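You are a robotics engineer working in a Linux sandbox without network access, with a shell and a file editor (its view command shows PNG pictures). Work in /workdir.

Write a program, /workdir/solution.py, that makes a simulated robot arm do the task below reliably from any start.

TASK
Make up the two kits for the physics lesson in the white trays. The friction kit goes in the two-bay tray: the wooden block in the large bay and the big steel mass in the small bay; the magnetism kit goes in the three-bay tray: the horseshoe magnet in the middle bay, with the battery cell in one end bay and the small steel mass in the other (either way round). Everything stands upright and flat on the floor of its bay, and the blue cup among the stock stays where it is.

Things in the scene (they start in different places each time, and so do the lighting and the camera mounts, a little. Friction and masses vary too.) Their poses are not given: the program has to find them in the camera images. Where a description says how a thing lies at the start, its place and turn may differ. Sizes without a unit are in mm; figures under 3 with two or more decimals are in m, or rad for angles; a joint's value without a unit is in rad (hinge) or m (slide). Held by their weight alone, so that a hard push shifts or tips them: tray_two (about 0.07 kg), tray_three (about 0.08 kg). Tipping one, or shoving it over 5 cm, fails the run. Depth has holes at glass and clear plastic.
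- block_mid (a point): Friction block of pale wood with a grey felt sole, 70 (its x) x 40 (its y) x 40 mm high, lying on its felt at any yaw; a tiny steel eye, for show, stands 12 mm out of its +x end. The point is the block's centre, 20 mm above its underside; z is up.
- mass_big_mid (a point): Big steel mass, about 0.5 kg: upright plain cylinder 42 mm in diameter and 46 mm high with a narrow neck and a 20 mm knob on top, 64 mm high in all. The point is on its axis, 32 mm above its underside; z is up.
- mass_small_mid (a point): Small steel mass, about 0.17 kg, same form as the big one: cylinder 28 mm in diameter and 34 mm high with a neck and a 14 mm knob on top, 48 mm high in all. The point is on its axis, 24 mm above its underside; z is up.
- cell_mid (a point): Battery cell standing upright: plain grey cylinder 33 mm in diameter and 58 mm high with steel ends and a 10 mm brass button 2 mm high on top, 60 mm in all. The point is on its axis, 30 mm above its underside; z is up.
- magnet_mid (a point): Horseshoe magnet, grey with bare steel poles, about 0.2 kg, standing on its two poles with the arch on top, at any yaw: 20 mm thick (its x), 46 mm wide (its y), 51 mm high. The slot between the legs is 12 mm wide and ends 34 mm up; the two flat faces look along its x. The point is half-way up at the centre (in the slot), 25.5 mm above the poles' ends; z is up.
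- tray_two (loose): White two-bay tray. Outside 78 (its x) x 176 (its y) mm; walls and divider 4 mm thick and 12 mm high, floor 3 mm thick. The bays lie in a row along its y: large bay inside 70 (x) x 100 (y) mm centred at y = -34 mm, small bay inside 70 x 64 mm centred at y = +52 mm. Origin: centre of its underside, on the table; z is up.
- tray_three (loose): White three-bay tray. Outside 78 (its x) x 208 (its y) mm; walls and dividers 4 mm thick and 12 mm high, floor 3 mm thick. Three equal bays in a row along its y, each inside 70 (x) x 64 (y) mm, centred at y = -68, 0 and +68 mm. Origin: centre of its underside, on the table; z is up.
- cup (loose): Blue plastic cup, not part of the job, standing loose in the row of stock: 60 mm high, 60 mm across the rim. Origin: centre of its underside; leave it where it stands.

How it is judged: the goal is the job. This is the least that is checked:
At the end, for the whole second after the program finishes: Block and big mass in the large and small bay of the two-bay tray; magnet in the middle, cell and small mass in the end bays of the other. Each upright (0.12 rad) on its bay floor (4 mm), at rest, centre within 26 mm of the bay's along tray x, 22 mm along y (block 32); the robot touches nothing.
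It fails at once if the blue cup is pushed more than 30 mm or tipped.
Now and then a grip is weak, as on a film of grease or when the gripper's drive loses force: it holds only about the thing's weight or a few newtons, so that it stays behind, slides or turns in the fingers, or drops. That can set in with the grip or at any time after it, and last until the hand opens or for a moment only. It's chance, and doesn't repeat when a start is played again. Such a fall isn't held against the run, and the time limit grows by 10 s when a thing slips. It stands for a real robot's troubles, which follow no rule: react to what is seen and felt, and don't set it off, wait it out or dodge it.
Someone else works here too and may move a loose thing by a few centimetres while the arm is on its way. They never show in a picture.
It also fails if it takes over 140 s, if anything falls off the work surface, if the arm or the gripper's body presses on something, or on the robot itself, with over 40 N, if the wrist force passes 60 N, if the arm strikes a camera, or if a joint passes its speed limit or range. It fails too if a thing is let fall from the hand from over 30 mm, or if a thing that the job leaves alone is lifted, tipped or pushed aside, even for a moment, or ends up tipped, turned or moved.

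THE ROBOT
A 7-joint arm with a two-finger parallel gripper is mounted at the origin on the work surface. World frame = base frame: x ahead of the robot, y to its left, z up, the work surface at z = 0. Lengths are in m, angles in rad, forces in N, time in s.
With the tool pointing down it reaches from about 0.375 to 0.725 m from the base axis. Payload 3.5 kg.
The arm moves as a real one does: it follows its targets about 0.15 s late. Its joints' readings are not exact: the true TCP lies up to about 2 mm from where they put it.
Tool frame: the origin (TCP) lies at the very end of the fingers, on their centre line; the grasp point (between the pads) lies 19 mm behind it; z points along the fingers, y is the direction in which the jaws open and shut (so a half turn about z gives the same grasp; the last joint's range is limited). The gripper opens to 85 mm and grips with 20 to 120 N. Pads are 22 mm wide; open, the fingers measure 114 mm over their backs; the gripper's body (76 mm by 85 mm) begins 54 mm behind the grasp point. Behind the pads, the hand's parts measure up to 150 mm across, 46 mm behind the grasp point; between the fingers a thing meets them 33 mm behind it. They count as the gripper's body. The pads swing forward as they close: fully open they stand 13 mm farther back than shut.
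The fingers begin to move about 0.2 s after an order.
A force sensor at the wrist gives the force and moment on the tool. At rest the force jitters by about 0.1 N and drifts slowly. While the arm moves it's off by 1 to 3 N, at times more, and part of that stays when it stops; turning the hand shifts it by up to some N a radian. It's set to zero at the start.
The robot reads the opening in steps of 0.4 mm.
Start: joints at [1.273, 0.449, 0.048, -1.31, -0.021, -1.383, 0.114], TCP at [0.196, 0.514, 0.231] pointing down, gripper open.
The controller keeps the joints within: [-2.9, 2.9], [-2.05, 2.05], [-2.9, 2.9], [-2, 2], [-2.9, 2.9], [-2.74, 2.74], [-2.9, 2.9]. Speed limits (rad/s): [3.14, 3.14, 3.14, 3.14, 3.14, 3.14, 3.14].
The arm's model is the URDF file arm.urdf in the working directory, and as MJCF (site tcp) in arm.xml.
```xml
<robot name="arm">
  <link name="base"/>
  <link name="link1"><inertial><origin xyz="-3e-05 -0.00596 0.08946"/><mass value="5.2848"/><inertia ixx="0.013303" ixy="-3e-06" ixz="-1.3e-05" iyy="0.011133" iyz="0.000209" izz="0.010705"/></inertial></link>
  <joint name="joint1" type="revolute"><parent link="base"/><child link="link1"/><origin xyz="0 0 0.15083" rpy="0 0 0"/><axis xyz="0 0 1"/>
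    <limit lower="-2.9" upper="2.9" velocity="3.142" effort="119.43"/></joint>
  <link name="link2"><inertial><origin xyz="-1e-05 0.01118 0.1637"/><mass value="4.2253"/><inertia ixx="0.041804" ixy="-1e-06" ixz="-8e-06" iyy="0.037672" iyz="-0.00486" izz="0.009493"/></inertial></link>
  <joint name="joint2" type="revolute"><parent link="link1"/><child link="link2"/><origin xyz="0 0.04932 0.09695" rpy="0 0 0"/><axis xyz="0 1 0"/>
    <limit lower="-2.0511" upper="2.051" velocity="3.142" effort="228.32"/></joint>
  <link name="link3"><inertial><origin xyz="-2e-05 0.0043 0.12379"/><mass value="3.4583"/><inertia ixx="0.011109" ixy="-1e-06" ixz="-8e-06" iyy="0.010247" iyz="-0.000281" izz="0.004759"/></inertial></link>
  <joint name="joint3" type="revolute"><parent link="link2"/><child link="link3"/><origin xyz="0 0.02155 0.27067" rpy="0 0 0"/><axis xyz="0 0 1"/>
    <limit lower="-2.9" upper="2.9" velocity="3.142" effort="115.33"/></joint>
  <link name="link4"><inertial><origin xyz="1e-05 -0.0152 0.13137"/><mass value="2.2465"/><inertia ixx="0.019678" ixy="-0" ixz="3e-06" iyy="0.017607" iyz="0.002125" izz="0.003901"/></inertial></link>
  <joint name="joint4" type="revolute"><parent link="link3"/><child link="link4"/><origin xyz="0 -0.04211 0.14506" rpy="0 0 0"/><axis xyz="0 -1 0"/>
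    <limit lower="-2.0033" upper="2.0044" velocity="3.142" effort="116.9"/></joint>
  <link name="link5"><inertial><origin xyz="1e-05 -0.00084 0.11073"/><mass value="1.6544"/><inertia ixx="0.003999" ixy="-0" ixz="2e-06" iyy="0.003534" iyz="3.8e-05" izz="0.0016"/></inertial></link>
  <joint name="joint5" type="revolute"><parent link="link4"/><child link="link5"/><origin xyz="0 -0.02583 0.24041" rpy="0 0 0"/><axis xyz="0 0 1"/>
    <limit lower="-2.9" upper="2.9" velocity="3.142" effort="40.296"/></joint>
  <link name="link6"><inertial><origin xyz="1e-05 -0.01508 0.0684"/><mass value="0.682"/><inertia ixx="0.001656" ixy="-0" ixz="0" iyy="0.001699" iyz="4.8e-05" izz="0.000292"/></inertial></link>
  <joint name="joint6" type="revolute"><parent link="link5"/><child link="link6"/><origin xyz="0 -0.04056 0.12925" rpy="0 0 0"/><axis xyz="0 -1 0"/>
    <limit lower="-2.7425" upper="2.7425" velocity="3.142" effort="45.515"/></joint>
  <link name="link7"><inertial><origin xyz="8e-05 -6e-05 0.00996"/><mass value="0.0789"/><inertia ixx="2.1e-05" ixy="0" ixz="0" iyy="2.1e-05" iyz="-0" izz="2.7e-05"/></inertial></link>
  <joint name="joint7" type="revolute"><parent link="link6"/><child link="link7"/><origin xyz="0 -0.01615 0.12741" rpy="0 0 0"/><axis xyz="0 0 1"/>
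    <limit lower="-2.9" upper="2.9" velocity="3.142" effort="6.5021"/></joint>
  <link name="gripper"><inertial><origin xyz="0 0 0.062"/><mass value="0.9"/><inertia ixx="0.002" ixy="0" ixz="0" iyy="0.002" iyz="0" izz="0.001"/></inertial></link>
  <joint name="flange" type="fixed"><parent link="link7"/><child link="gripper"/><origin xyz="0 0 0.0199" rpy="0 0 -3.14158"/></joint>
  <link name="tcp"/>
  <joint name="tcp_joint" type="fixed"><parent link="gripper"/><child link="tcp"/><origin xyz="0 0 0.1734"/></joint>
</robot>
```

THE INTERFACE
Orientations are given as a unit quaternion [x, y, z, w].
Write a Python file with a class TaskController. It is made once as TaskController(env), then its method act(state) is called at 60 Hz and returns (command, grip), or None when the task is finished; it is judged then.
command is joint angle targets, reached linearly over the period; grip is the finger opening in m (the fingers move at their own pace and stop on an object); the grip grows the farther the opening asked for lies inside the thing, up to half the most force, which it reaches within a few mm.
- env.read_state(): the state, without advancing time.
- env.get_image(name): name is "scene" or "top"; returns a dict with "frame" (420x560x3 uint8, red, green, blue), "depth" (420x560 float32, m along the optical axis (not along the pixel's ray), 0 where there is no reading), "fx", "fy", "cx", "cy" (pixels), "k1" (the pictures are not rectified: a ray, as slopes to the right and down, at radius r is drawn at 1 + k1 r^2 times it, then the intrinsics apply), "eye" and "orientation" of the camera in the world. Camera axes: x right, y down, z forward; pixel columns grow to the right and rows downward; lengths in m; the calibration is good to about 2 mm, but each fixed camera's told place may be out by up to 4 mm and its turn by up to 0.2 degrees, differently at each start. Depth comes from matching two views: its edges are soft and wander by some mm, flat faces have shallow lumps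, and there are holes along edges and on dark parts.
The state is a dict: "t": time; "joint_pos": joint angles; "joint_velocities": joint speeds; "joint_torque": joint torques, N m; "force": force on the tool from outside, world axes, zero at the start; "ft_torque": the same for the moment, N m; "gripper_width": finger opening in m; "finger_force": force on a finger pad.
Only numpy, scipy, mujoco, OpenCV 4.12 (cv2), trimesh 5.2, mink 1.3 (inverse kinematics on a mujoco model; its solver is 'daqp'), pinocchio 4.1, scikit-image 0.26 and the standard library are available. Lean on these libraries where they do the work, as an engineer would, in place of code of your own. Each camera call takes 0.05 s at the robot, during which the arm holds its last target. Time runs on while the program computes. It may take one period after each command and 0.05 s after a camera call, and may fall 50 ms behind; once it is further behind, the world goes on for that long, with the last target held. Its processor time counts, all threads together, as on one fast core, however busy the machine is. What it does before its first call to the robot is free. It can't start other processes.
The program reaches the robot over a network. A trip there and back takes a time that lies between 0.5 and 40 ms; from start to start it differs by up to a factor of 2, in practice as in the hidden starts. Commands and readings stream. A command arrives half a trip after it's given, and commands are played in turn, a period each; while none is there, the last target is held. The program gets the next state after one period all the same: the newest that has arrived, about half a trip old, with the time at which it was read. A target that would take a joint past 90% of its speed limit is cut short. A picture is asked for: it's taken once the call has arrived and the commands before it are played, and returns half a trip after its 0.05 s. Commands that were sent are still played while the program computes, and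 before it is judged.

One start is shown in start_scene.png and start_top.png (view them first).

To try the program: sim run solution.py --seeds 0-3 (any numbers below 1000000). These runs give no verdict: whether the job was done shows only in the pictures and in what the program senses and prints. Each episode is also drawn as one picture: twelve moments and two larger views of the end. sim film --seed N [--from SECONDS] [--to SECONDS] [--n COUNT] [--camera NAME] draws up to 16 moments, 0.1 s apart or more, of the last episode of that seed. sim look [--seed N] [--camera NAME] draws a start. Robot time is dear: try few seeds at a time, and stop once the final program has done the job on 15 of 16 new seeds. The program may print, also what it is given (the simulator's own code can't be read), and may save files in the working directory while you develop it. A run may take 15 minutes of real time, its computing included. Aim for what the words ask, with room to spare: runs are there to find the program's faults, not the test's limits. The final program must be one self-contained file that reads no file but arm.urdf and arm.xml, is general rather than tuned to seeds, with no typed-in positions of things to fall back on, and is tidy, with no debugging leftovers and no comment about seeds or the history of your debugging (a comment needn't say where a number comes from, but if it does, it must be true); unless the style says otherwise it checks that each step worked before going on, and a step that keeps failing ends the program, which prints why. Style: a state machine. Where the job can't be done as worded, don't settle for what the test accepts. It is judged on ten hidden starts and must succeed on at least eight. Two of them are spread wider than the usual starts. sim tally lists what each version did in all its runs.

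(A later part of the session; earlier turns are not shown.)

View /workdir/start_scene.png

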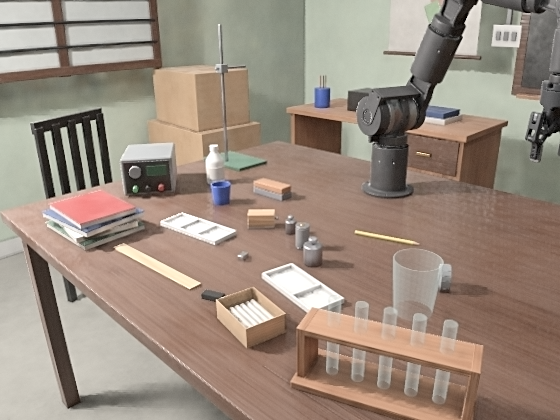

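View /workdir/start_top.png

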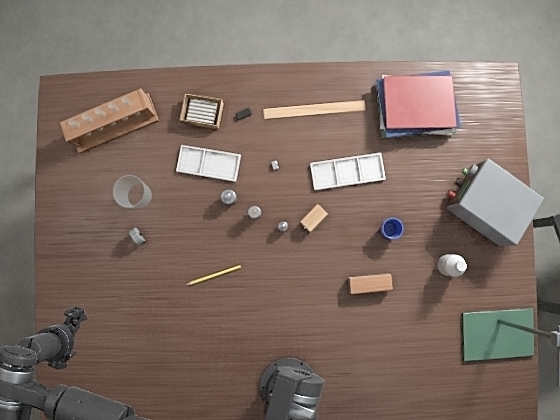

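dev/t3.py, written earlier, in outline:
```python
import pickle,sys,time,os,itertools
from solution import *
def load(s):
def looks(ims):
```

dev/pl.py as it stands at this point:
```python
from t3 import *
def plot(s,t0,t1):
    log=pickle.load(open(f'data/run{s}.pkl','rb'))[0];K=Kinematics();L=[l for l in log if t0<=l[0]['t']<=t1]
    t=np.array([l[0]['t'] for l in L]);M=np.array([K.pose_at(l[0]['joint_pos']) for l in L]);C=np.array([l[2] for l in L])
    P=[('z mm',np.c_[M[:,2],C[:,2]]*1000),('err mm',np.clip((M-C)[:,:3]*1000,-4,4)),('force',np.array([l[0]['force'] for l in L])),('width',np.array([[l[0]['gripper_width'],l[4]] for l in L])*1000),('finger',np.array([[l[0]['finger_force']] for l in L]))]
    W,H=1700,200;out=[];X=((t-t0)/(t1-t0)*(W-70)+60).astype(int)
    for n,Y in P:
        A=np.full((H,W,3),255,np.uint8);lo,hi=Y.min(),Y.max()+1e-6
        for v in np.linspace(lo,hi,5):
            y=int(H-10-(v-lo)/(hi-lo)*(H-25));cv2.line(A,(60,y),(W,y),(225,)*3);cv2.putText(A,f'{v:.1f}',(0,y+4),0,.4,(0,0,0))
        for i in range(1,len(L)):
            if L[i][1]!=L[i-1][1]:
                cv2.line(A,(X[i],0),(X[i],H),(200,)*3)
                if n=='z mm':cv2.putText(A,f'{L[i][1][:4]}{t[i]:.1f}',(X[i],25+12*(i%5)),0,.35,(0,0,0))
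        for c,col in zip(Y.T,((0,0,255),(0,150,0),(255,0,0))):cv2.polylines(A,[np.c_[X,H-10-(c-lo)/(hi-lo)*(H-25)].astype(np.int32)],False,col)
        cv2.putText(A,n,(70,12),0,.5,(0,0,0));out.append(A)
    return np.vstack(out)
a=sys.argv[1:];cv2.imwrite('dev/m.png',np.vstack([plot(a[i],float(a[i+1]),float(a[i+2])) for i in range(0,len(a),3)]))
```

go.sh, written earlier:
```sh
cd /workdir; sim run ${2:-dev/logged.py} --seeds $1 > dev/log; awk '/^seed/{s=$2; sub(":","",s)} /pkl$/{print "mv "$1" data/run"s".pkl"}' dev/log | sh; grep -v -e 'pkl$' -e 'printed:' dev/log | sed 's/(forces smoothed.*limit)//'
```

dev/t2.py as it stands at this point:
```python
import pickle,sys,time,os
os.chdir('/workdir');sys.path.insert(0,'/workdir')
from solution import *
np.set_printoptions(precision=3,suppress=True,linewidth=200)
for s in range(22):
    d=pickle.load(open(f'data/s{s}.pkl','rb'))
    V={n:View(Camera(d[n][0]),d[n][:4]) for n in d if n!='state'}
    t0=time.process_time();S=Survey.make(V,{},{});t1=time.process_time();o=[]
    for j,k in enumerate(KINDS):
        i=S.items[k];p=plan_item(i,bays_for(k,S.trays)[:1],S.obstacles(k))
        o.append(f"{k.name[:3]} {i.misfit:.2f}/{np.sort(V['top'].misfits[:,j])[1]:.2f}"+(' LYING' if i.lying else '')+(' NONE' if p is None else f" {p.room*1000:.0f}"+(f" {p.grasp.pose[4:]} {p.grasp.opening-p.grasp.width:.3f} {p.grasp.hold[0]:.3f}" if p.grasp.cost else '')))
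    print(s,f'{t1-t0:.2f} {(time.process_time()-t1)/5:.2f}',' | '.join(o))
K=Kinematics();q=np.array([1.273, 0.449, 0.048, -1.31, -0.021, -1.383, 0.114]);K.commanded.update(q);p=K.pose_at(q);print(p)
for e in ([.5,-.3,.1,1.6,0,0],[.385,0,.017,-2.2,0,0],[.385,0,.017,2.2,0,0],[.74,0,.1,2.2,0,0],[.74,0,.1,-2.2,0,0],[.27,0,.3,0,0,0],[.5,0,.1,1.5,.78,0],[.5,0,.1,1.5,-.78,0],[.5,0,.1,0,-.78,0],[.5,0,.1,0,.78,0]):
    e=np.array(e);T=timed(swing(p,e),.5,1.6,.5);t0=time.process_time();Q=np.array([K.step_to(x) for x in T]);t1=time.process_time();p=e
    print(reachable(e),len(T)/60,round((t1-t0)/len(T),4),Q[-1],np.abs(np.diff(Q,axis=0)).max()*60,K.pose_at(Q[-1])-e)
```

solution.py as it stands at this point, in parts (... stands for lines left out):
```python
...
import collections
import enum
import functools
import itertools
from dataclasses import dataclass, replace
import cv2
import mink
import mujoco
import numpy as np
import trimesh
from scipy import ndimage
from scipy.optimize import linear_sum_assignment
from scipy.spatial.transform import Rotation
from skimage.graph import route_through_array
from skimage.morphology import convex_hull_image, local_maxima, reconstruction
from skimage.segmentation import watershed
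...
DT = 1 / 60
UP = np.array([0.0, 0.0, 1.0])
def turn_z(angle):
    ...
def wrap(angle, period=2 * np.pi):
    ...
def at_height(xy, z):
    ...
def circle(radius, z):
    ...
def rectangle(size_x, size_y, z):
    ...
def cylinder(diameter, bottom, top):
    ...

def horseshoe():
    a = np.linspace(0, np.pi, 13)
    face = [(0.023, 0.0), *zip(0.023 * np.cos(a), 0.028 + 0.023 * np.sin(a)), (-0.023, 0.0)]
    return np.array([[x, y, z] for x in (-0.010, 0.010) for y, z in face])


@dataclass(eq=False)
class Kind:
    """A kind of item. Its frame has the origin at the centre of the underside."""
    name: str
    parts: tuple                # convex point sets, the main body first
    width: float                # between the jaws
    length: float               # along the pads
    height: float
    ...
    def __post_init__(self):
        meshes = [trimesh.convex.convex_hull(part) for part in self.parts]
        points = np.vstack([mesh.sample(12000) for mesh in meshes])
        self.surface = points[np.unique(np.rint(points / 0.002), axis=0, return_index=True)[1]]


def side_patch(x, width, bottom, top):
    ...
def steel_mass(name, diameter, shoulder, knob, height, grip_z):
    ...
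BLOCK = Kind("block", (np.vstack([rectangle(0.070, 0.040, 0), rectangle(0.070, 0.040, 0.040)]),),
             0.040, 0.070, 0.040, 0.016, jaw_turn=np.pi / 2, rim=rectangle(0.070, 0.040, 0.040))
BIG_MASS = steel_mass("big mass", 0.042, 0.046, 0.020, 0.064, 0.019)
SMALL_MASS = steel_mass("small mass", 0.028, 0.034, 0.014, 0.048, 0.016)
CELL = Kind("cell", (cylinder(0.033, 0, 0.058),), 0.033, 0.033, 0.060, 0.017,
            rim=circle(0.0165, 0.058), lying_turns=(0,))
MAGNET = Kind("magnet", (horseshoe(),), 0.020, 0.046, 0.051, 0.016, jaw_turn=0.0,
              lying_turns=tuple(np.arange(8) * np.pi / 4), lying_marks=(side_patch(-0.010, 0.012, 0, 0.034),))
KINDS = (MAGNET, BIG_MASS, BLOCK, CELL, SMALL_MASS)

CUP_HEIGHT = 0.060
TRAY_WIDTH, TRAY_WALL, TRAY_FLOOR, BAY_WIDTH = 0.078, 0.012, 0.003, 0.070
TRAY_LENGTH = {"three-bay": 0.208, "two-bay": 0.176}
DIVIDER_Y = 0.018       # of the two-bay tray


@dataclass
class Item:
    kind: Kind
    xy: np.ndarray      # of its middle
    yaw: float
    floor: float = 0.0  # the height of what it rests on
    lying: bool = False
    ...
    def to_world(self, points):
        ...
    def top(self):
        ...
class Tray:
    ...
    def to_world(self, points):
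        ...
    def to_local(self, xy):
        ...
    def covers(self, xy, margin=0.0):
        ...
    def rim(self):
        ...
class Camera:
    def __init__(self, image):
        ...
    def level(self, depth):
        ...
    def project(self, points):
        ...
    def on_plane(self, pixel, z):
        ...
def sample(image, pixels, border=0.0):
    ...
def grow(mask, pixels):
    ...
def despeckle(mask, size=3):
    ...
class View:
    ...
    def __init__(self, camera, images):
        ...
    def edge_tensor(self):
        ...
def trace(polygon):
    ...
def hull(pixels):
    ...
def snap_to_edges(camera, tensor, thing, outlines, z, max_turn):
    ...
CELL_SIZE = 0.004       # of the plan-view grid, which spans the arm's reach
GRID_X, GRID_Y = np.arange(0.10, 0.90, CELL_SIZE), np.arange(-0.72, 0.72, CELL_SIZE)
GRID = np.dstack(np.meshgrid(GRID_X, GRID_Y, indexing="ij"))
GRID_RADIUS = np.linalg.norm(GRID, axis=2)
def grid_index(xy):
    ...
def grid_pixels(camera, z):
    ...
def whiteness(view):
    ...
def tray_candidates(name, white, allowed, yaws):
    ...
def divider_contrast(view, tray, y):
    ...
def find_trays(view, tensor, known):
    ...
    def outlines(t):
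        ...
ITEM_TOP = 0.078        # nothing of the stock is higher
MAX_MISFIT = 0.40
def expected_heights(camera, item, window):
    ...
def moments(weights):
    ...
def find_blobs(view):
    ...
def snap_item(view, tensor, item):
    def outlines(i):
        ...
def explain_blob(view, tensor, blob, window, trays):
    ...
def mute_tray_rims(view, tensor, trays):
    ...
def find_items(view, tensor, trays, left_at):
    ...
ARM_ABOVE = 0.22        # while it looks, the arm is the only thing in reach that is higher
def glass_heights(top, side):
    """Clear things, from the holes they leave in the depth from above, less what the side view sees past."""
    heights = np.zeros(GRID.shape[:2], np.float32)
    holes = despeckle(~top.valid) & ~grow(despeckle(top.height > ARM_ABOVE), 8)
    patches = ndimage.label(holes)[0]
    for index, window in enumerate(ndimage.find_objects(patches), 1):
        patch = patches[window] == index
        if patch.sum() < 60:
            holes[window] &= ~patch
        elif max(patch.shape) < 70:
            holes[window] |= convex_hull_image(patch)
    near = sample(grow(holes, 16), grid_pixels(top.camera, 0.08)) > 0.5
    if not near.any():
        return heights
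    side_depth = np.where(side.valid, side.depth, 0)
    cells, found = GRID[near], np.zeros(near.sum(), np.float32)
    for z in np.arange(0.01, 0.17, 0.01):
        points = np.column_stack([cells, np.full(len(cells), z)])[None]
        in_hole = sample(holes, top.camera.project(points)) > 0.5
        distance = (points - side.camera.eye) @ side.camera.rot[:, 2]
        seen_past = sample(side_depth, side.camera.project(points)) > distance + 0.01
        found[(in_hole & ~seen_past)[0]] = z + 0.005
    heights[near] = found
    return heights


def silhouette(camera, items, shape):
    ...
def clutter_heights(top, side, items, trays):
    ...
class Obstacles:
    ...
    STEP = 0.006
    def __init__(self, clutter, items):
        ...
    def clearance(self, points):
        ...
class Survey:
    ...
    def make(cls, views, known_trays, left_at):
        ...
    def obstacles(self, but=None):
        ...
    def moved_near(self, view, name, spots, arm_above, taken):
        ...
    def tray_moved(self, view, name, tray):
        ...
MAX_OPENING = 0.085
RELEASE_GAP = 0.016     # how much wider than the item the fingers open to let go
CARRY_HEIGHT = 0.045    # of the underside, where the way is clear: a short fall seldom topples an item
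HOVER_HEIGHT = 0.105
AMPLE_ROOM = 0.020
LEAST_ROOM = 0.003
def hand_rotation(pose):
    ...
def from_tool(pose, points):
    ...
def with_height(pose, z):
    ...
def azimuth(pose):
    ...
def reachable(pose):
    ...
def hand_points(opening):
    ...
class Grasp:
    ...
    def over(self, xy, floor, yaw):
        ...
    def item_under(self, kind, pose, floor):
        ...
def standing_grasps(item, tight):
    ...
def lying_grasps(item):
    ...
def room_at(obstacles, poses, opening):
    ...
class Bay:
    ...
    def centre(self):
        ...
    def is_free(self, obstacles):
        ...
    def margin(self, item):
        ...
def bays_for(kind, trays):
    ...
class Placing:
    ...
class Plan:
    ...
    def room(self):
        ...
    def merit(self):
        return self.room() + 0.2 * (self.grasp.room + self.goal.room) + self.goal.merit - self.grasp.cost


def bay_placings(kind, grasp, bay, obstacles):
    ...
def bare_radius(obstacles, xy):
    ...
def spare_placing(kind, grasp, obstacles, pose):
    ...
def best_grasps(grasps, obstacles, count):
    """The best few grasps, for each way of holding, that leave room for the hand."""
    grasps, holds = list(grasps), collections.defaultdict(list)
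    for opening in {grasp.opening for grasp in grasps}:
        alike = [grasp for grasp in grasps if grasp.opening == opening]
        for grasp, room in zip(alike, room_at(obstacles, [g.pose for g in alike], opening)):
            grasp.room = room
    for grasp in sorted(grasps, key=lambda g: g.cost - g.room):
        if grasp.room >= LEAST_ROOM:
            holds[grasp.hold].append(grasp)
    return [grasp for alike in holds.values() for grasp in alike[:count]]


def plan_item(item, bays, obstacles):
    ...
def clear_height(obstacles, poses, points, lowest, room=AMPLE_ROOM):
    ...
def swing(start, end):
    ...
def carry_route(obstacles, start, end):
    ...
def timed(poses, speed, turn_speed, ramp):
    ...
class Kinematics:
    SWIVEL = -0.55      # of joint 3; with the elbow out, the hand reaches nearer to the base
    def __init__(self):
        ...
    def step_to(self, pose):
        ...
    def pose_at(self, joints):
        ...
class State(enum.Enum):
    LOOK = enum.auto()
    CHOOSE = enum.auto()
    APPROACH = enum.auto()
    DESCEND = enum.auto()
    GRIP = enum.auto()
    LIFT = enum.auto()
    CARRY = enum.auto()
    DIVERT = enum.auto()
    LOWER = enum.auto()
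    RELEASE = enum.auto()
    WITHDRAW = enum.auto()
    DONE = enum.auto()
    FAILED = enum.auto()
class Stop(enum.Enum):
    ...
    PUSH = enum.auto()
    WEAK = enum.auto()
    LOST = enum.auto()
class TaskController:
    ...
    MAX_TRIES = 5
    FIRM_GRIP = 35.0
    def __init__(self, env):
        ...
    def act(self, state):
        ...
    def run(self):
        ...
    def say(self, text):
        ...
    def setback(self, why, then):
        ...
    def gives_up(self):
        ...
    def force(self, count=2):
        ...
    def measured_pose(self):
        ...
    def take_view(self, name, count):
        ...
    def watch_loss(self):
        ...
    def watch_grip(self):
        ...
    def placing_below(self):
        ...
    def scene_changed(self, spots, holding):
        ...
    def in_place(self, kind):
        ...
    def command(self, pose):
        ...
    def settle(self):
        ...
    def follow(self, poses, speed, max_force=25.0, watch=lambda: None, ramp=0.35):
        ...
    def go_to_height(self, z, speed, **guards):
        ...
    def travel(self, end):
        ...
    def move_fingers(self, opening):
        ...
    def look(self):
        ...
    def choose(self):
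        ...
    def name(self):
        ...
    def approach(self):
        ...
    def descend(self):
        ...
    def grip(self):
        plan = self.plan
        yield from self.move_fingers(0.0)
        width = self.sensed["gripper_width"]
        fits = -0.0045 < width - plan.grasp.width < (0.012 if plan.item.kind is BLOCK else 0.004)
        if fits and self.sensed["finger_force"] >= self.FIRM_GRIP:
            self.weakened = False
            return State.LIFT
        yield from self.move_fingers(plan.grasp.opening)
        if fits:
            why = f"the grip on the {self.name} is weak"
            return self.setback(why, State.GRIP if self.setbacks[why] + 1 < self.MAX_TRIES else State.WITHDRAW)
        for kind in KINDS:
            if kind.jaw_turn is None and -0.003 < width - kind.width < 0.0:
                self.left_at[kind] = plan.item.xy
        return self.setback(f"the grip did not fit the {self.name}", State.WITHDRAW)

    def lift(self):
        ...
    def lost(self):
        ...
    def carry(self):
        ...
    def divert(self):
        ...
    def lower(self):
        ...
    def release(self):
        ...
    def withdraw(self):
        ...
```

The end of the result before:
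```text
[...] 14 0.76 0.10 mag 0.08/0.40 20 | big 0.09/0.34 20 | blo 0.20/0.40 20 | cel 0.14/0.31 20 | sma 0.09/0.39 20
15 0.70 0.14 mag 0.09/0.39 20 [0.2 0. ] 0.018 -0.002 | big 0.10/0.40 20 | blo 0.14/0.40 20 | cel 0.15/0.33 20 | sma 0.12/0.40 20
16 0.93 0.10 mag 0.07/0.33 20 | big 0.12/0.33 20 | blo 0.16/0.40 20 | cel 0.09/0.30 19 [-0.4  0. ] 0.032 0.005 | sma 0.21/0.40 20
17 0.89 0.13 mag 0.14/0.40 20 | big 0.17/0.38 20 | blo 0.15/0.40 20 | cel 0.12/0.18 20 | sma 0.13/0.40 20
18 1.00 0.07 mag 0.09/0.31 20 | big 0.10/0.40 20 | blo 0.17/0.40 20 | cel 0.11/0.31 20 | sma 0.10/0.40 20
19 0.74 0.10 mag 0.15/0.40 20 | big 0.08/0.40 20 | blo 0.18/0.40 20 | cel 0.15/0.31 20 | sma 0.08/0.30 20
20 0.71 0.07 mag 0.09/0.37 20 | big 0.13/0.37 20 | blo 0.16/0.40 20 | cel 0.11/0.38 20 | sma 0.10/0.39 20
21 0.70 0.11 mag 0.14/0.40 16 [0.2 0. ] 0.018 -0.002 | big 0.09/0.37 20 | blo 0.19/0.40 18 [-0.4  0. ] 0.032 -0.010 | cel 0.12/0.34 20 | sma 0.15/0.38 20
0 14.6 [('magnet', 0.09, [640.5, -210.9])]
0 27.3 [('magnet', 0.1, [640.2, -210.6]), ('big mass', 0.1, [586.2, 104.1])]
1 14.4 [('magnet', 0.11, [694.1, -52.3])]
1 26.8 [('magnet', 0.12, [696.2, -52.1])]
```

```bash
cd /workdir; python - <<'E'
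s=open('solution.py').read()
s=s.replace("(0.012 if plan.item.kind is BLOCK else 0.004)","(0.012 if plan.item.kind is BLOCK else 0.002)")
s=s.replace("mesh.sample(12000)","trimesh.sample.sample_surface(mesh, 12000, seed=0)[0]")
open('solution.py','w').write(s)
E
cat > dev/t4.py <<'E'
from t3 import *
rows=[]
for s in(1,6,7,16):
    d=pickle.load(open(f'data/s{s}.pkl','rb'));V={n:View(Camera(d[n][0]),d[n][:4]) for n in d if n!='state'}
    S=Survey.make(V,{},{});k=CELL if s==16 else BLOCK;o=S.obstacles(k);p=plan_item(S.items[k],bays_for(k,S.trays),o)
    A=cv2.applyColorMap(np.clip(o.heights/.15*255,0,255).astype(np.uint8),cv2.COLORMAP_TURBO);A[o.heights==0]=0
    B=sample(V['top'].colour[...,::-1].copy(),grid_pixels(V['top'].camera,0.0)).astype(np.uint8)
    r=carry_route(o,p.grasp.pose,p.goal.pose)
    for X in(A,):X[grid_index(r[:,:2])]=(0,255,255);X[grid_index(from_tool(p.grasp.pose,hand_points(p.grasp.opening))[:,:2])]=255
    rows.append(np.hstack([A[::-1,::-1],B[::-1,::-1]]))
cv2.imwrite('dev/m.png',cv2.resize(np.vstack(rows),None,fx=2.4,fy=2.4,interpolation=0))
E
python dev/t4.py
```

View /workdir/dev/m.png

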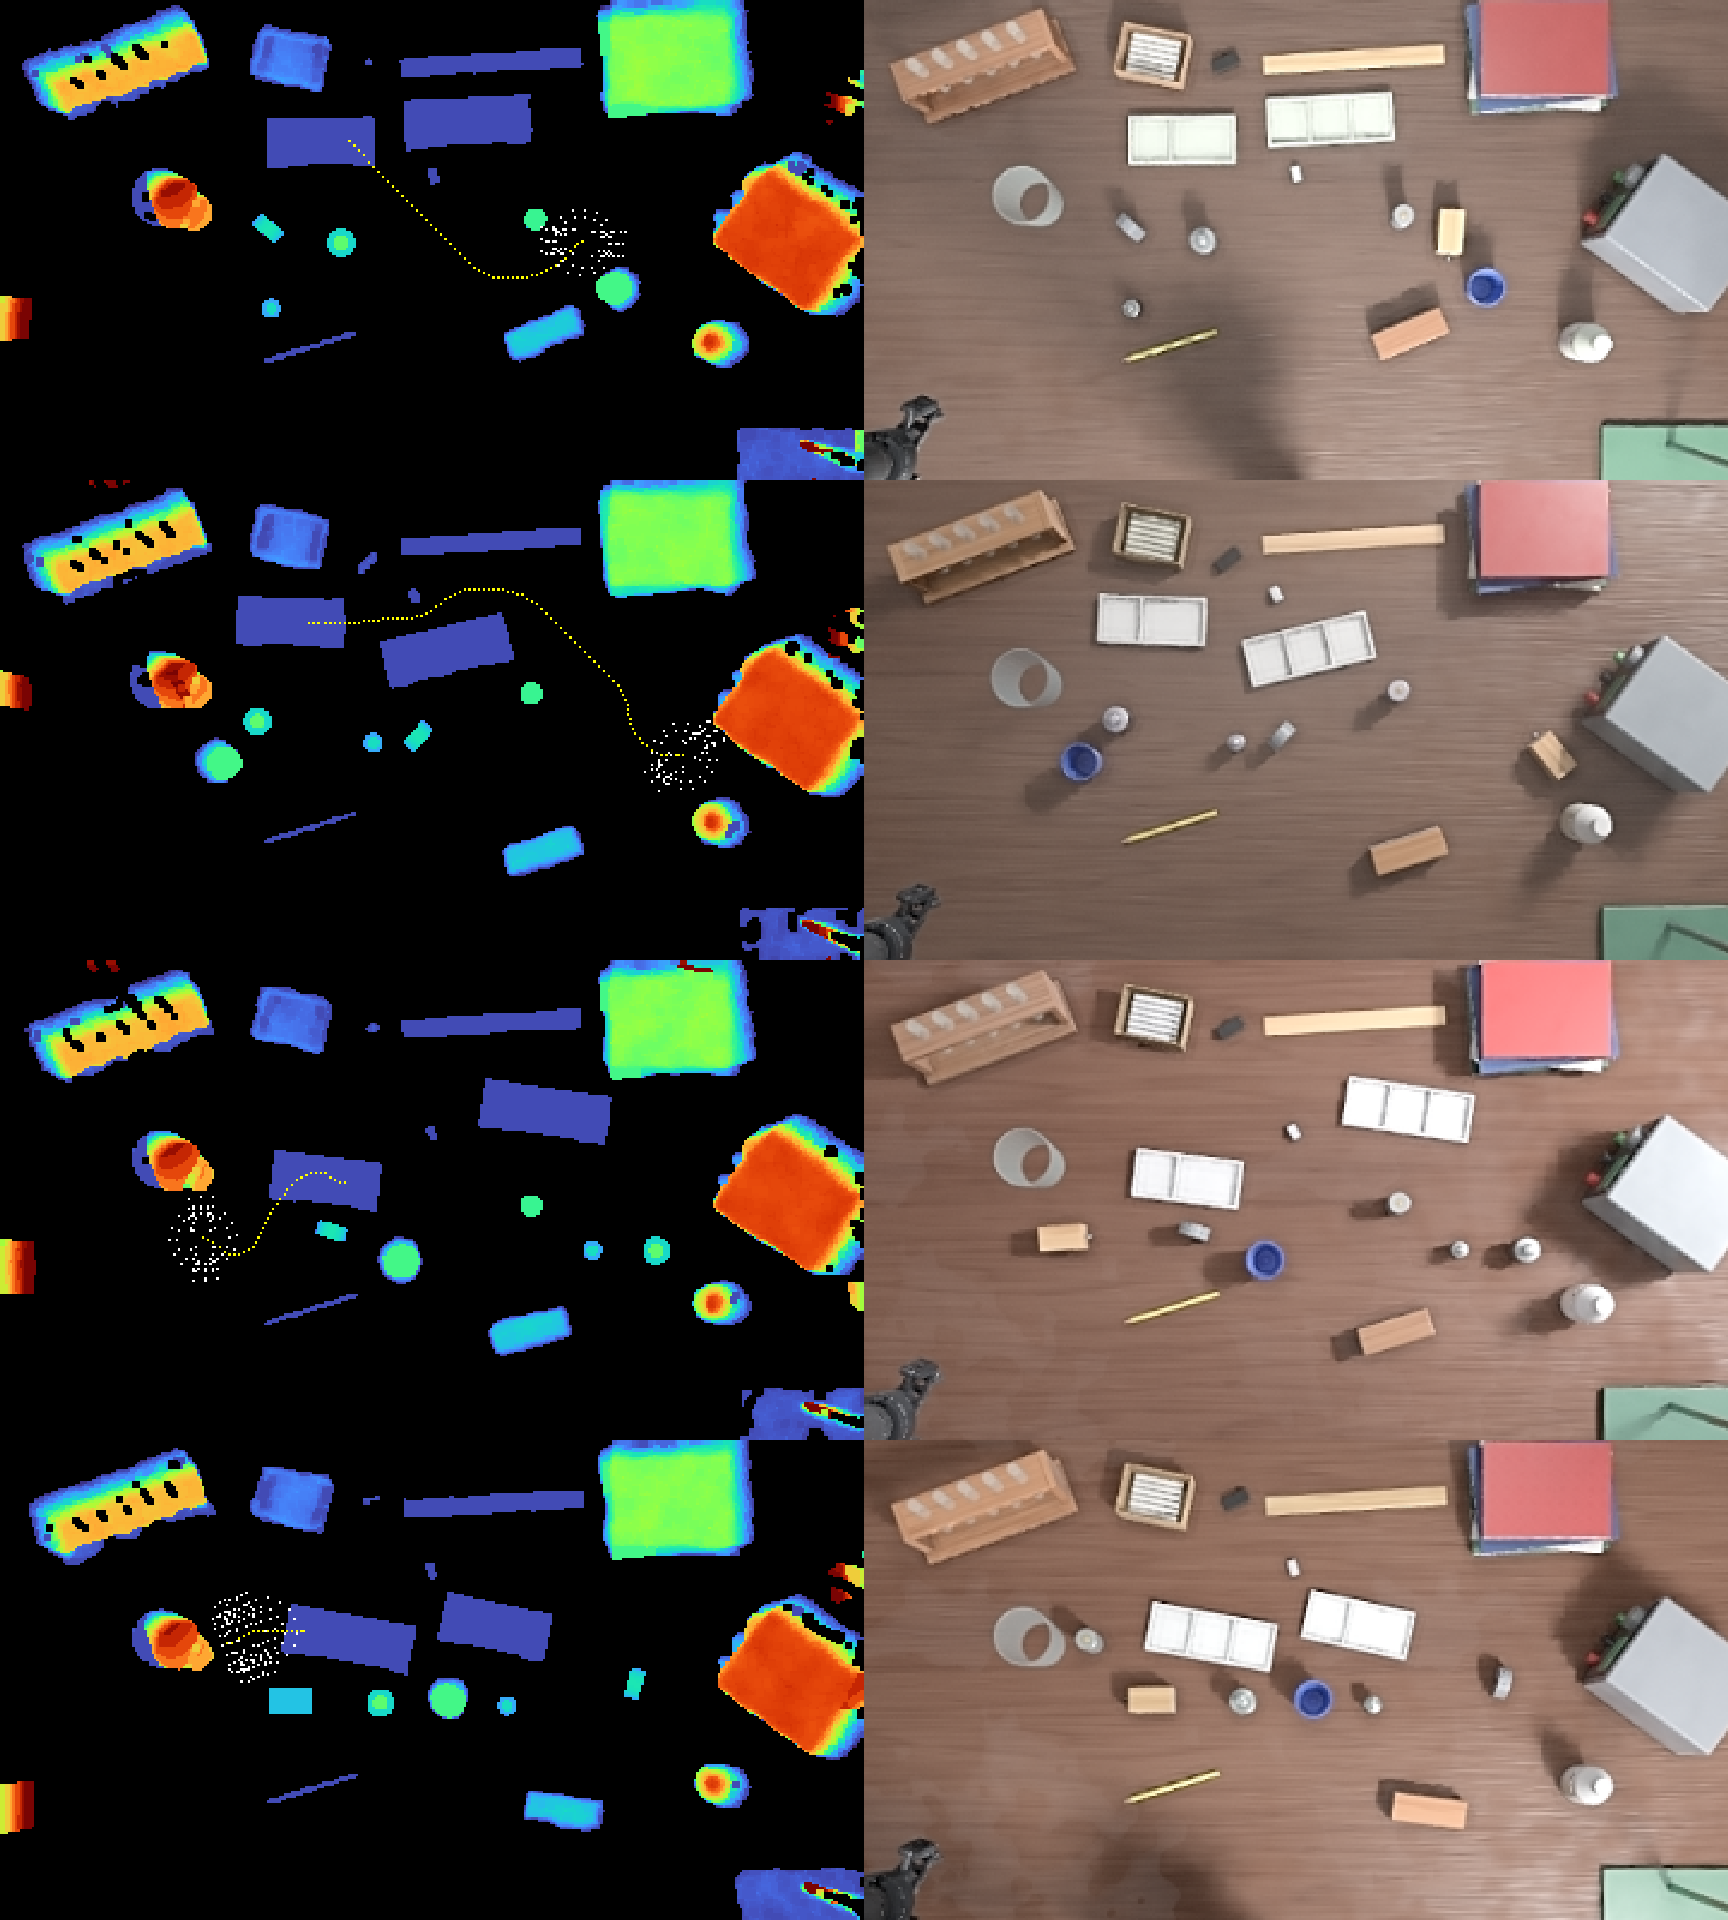

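```bash
cd /workdir; python - <<'E'
s=open('solution.py').read()
s=s.replace("patch.sum() < 60","patch.sum() < 30")
s=s.replace('''        return self.room() + 0.2 * (self.grasp.room + self.goal.room) + self.goal.merit - self.grasp.cost''','''        return worth(self.grasp.room) + worth(self.goal.room) + self.goal.merit - self.grasp.cost''')
s=s.replace("key=lambda g: g.cost - g.room","key=lambda g: g.cost - worth(g.room)")
s=s.replace('''@dataclass
class Bay:''','''def worth(room):
    """The first centimetre of room, which takes up the errors of camera and arm, counts most."""
    return room + 2 * min(room, 0.010)


@dataclass
class Bay:''')
open('solution.py','w').write(s)
E
python dev/t2.py | grep -E '\[| [0-9] | 1[0-9] '; time sh dev/go.sh 6,16,21,0
```

```text
1 0.66 0.11 mag 0.12/0.40 20 | big 0.15/0.34 20 | blo 0.14/0.40 20 [0. 0.] 0.018 -0.015 | cel 0.11/0.29 20 | sma 0.11/0.40 20
4 0.67 0.06 mag 0.10/0.39 20 | big 0.11/0.40 20 | blo 0.14/0.40 19 | cel 0.19/0.26 20 | sma 0.08/0.40 20
6 0.59 0.06 mag 0.10/0.35 20 | big 0.12/0.35 20 | blo 0.15/0.40 13 [ 0.   -0.12] 0.018 0.000 | cel 0.12/0.28 20 | sma 0.13/0.40 20
7 0.62 0.07 mag 0.13/0.40 20 | big 0.13/0.37 20 | blo 0.16/0.40 10 | cel 0.11/0.23 20 | sma 0.13/0.35 20
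10 0.70 0.07 mag 0.10/0.34 20 | big 0.09/0.40 20 | blo 0.12/0.40 20 [0. 0.] 0.032 0.015 | cel 0.19/0.28 20 | sma 0.10/0.37 20
11 0.56 0.06 mag 0.17/0.40 20 | big 0.12/0.39 20 | blo 0.20/0.40 20 | cel 0.08/0.29 20 | sma 0.09/0.40 20 [-0.2  0. ] 0.032 0.002
12 0.57 0.08 mag 0.15/0.34 16 [0.2 0. ] 0.018 -0.002 | big 0.14/0.30 20 | blo 0.12/0.40 20 | cel 0.11/0.23 20 | sma 0.21/0.40 20
15 0.84 0.08 mag 0.09/0.38 20 [0.2 0. ] 0.018 -0.002 | big 0.12/0.40 20 | blo 0.12/0.40 20 | cel 0.10/0.34 20 | sma 0.15/0.40 20
16 0.66 0.05 mag 0.07/0.33 20 | big 0.12/0.31 20 | blo 0.14/0.40 20 | cel 0.08/0.32 19 [-0.4  0. ] 0.032 0.005 | sma 0.21/0.40 20
21 0.55 0.05 mag 0.16/0.40 15 [0.2 0. ] 0.018 -0.002 | big 0.10/0.38 20 | blo 0.16/0.40 18 [-0.4  0. ] 0.032 -0.010 | cel 0.08/0.36 20 | sma 0.17/0.40 20
seed 6: ran (67.91 s, 2.48 s of it while the program computed)
  peaks : {'wrist_N': 18.36, 'joint_speed': 0.72}
       0.8 s  fetching the magnet
             magnet err [1.4 6.3] m0.07 margin 9.1 carry 45 touch -0.2
      13.8 s  fetching the big mass
             big mass err [-3.2  1.3] m0.09 margin 9.1 carry 45 touch 1.2
      26.8 s  fetching the cell
             cell err [0.8 2.9] m0.10 margin 12.9 carry 45 touch 0.4
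      38.7 s  fetching the small mass
             small mass err [1.1 2.3] m0.08 margin 16.0 carry 45 touch 0.6
      50.6 s  fetching the block
            grasp [ 0.439 -0.422  0.017  0.67   0.    -0.12 ] 0.07200000000000001 0.011
             block err [-3.8  4.2] m0.13 margin 10.9 carry 45 touch 4.3
      66.4 s  both kits are made up
seed 16: ran (88.34 s, 3.41 s of it while the program computed)
  peaks : {'wrist_N': 19.57, 'joint_speed': 0.69}; upsets: ['block was moved 20 mm at 2.0 s']
       1.0 s  fetching the magnet
          check True 88 None
       4.0 s  things moved before the magnet was reached
             block MOVED [20. -5.] turn 0.02 to [0.483 0.229]
       6.6 s  fetching the magnet
             magnet err [0.3 1.7] m0.16 margin 10.9 carry 45 touch 0.1
      21.3 s  fetching the big mass
             big mass err [-0.8  0.8] m0.10 margin 10.4 carry 45 touch 0.7
      33.4 s  fetching the block
             block err [-3.9  0.6] m0.14 margin 10.5 carry 45 touch 0.4
      49.5 s  fetching the small mass
             small mass err [-0.8  1.2] m0.10 margin 17.0 carry 45 touch 0.4
      64.6 s  fetching the cell
            grasp [ 0.558  0.339  0.021  1.913 -0.4    0.   ] 0.065 0.02
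      69.7 s  the cell began to slip as it was lifted
      74.4 s  fetching the cell
            grasp [ 0.556  0.34   0.021  1.916 -0.4    0.   ] 0.065 0.019
             cell err [-2.   0.2] m0.16 margin 15.4 carry 45 touch 0.2
      86.9 s  both kits are made up
seed 21: ran (78.71 s, 2.67 s of it while the program computed)
  peaks : {'wrist_N': 18.22, 'joint_speed': 0.71}
       1.0 s  fetching the big mass
          check False 14 0
             big mass err [-0.7  2.6] m0.11 margin 8.4 carry 45 touch 0.8
      14.2 s  fetching the cell
             cell err [0.6 1.8] m0.13 margin 14.5 carry 45 touch 0.5
      27.1 s  fetching the magnet
             magnet err [0.4 0. ] m0.13 margin 9.0 carry 45 touch 0.5
      41.0 s  fetching the small mass
          check False 12 0
             small mass err [2.1 2.7] m0.10 margin 15.4 carry 45 touch 0.7
      53.3 s  fetching the block
            grasp [ 0.49  -0.411  0.02  -0.355 -0.4    0.   ] 0.057999999999999996 0.019
      57.7 s  the block began to slip as it was lifted
      62.3 s  fetching the block
            grasp [ 0.491 -0.41   0.02  -0.347 -0.4    0.   ] 0.057999999999999996 0.02
             block err [-0.5  4.5] m0.13 margin 10.3 carry 45 touch 0.6
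      77.3 s  both kits are made up
seed 0: ran (79.66 s, 2.56 s of it while the program computed)
  peaks : {'wrist_N': 21.47, 'joint_speed': 0.64}
       0.8 s  fetching the magnet
       8.1 s  the magnet began to slip as it was carried
             magnet err [ 3.5 -0.5] m0.15 margin -139.5 carry 45 touch 4.0
      13.6 s  fetching the magnet
          check False 15 0
             magnet err [-1.6  2.7] m0.10 margin 10.2 carry 45 touch 0.4
      25.7 s  fetching the big mass
             big mass err [-0.4  0.8] m0.11 margin 10.2 carry 45 touch 0.6
      37.1 s  fetching the block
             block err [2.9 4.6] m0.16 margin 10.1 carry 45 touch 0.5
      50.7 s  fetching the cell
             cell err [2.7 0.6] m0.18 margin 14.4 carry 45 touch 0.4
      65.1 s  fetching the small mass
             small mass err [3.1 3.3] m0.16 margin 14.8 carry 45 touch 0.8
      78.2 s  both kits are made up
seed 0 drawn, picture: /workdir/pics/film_28_0.png
seed 6 drawn, picture: /workdir/pics/film_28_6.png
seed 16 drawn, picture: /workdir/pics/film_28_16.png
seed 21 drawn, picture: /workdir/pics/film_28_21.png
4 run

real	3m22.643s
user	0m0.052s
sys	0m0.035s
```

View /workdir/pics/film_28_16.png

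```bash
cd /workdir; python dev/pl.py 0 4 12 21 55 62; sim tally | tail -3
```

View /workdir/dev/m.png

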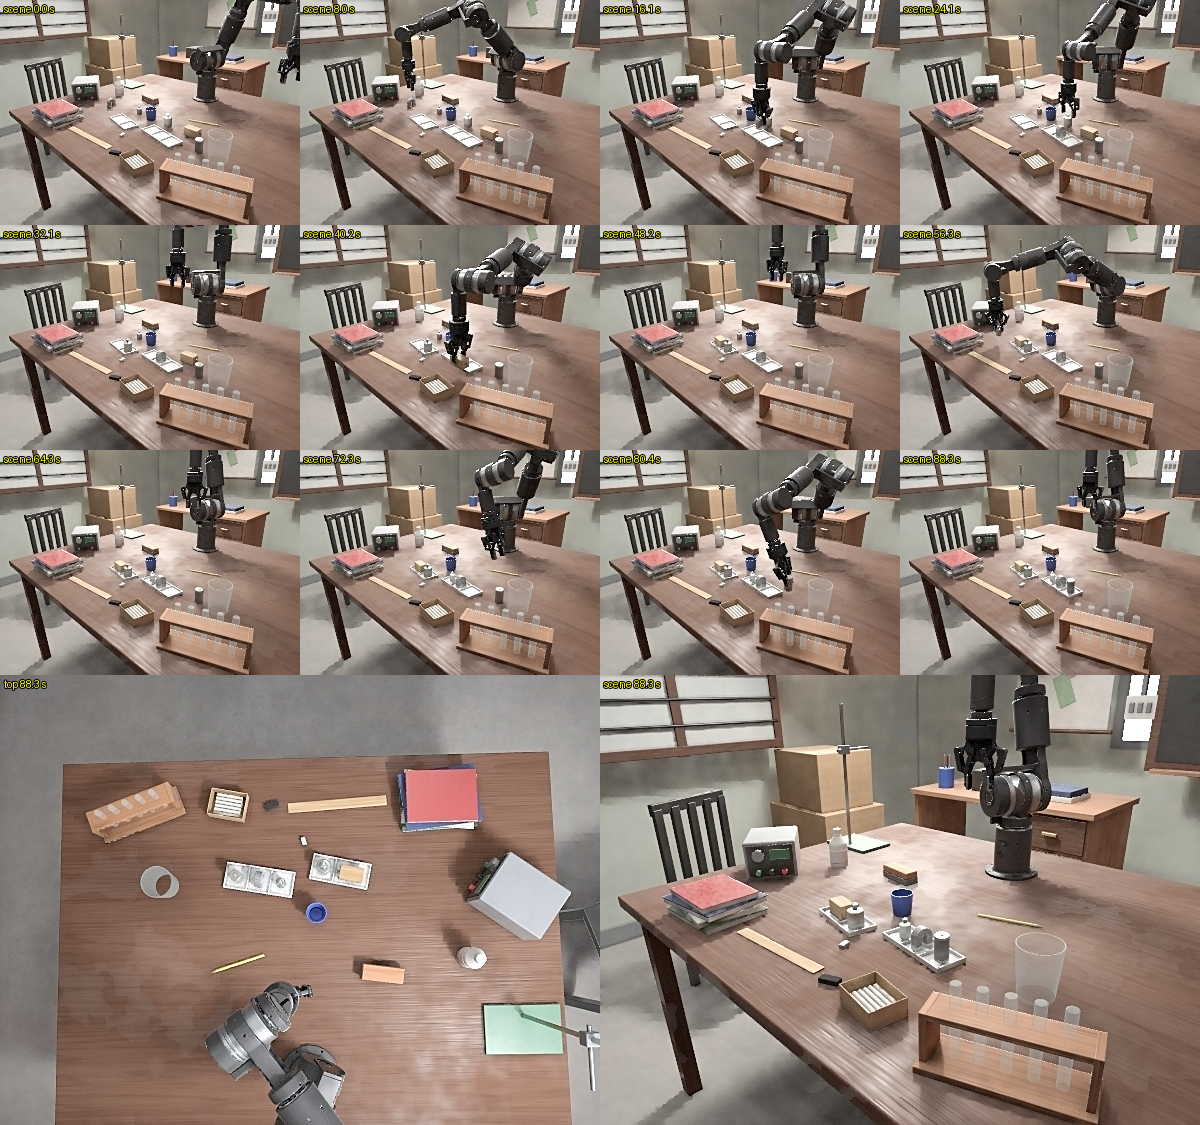

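```text
version 3, dev/logged.py: 2 runs, on seeds 0-1; peak wrist force 21 N, highest fall 0 mm, largest shift of a thing to be left alone 0 mm
version 4, dev/logged.py: 4 runs, on seeds 0,6,16,21; peak wrist force 22 N, highest fall 0 mm, largest shift of a thing to be left alone 0 mm
The program as it stands hasn't run.
```

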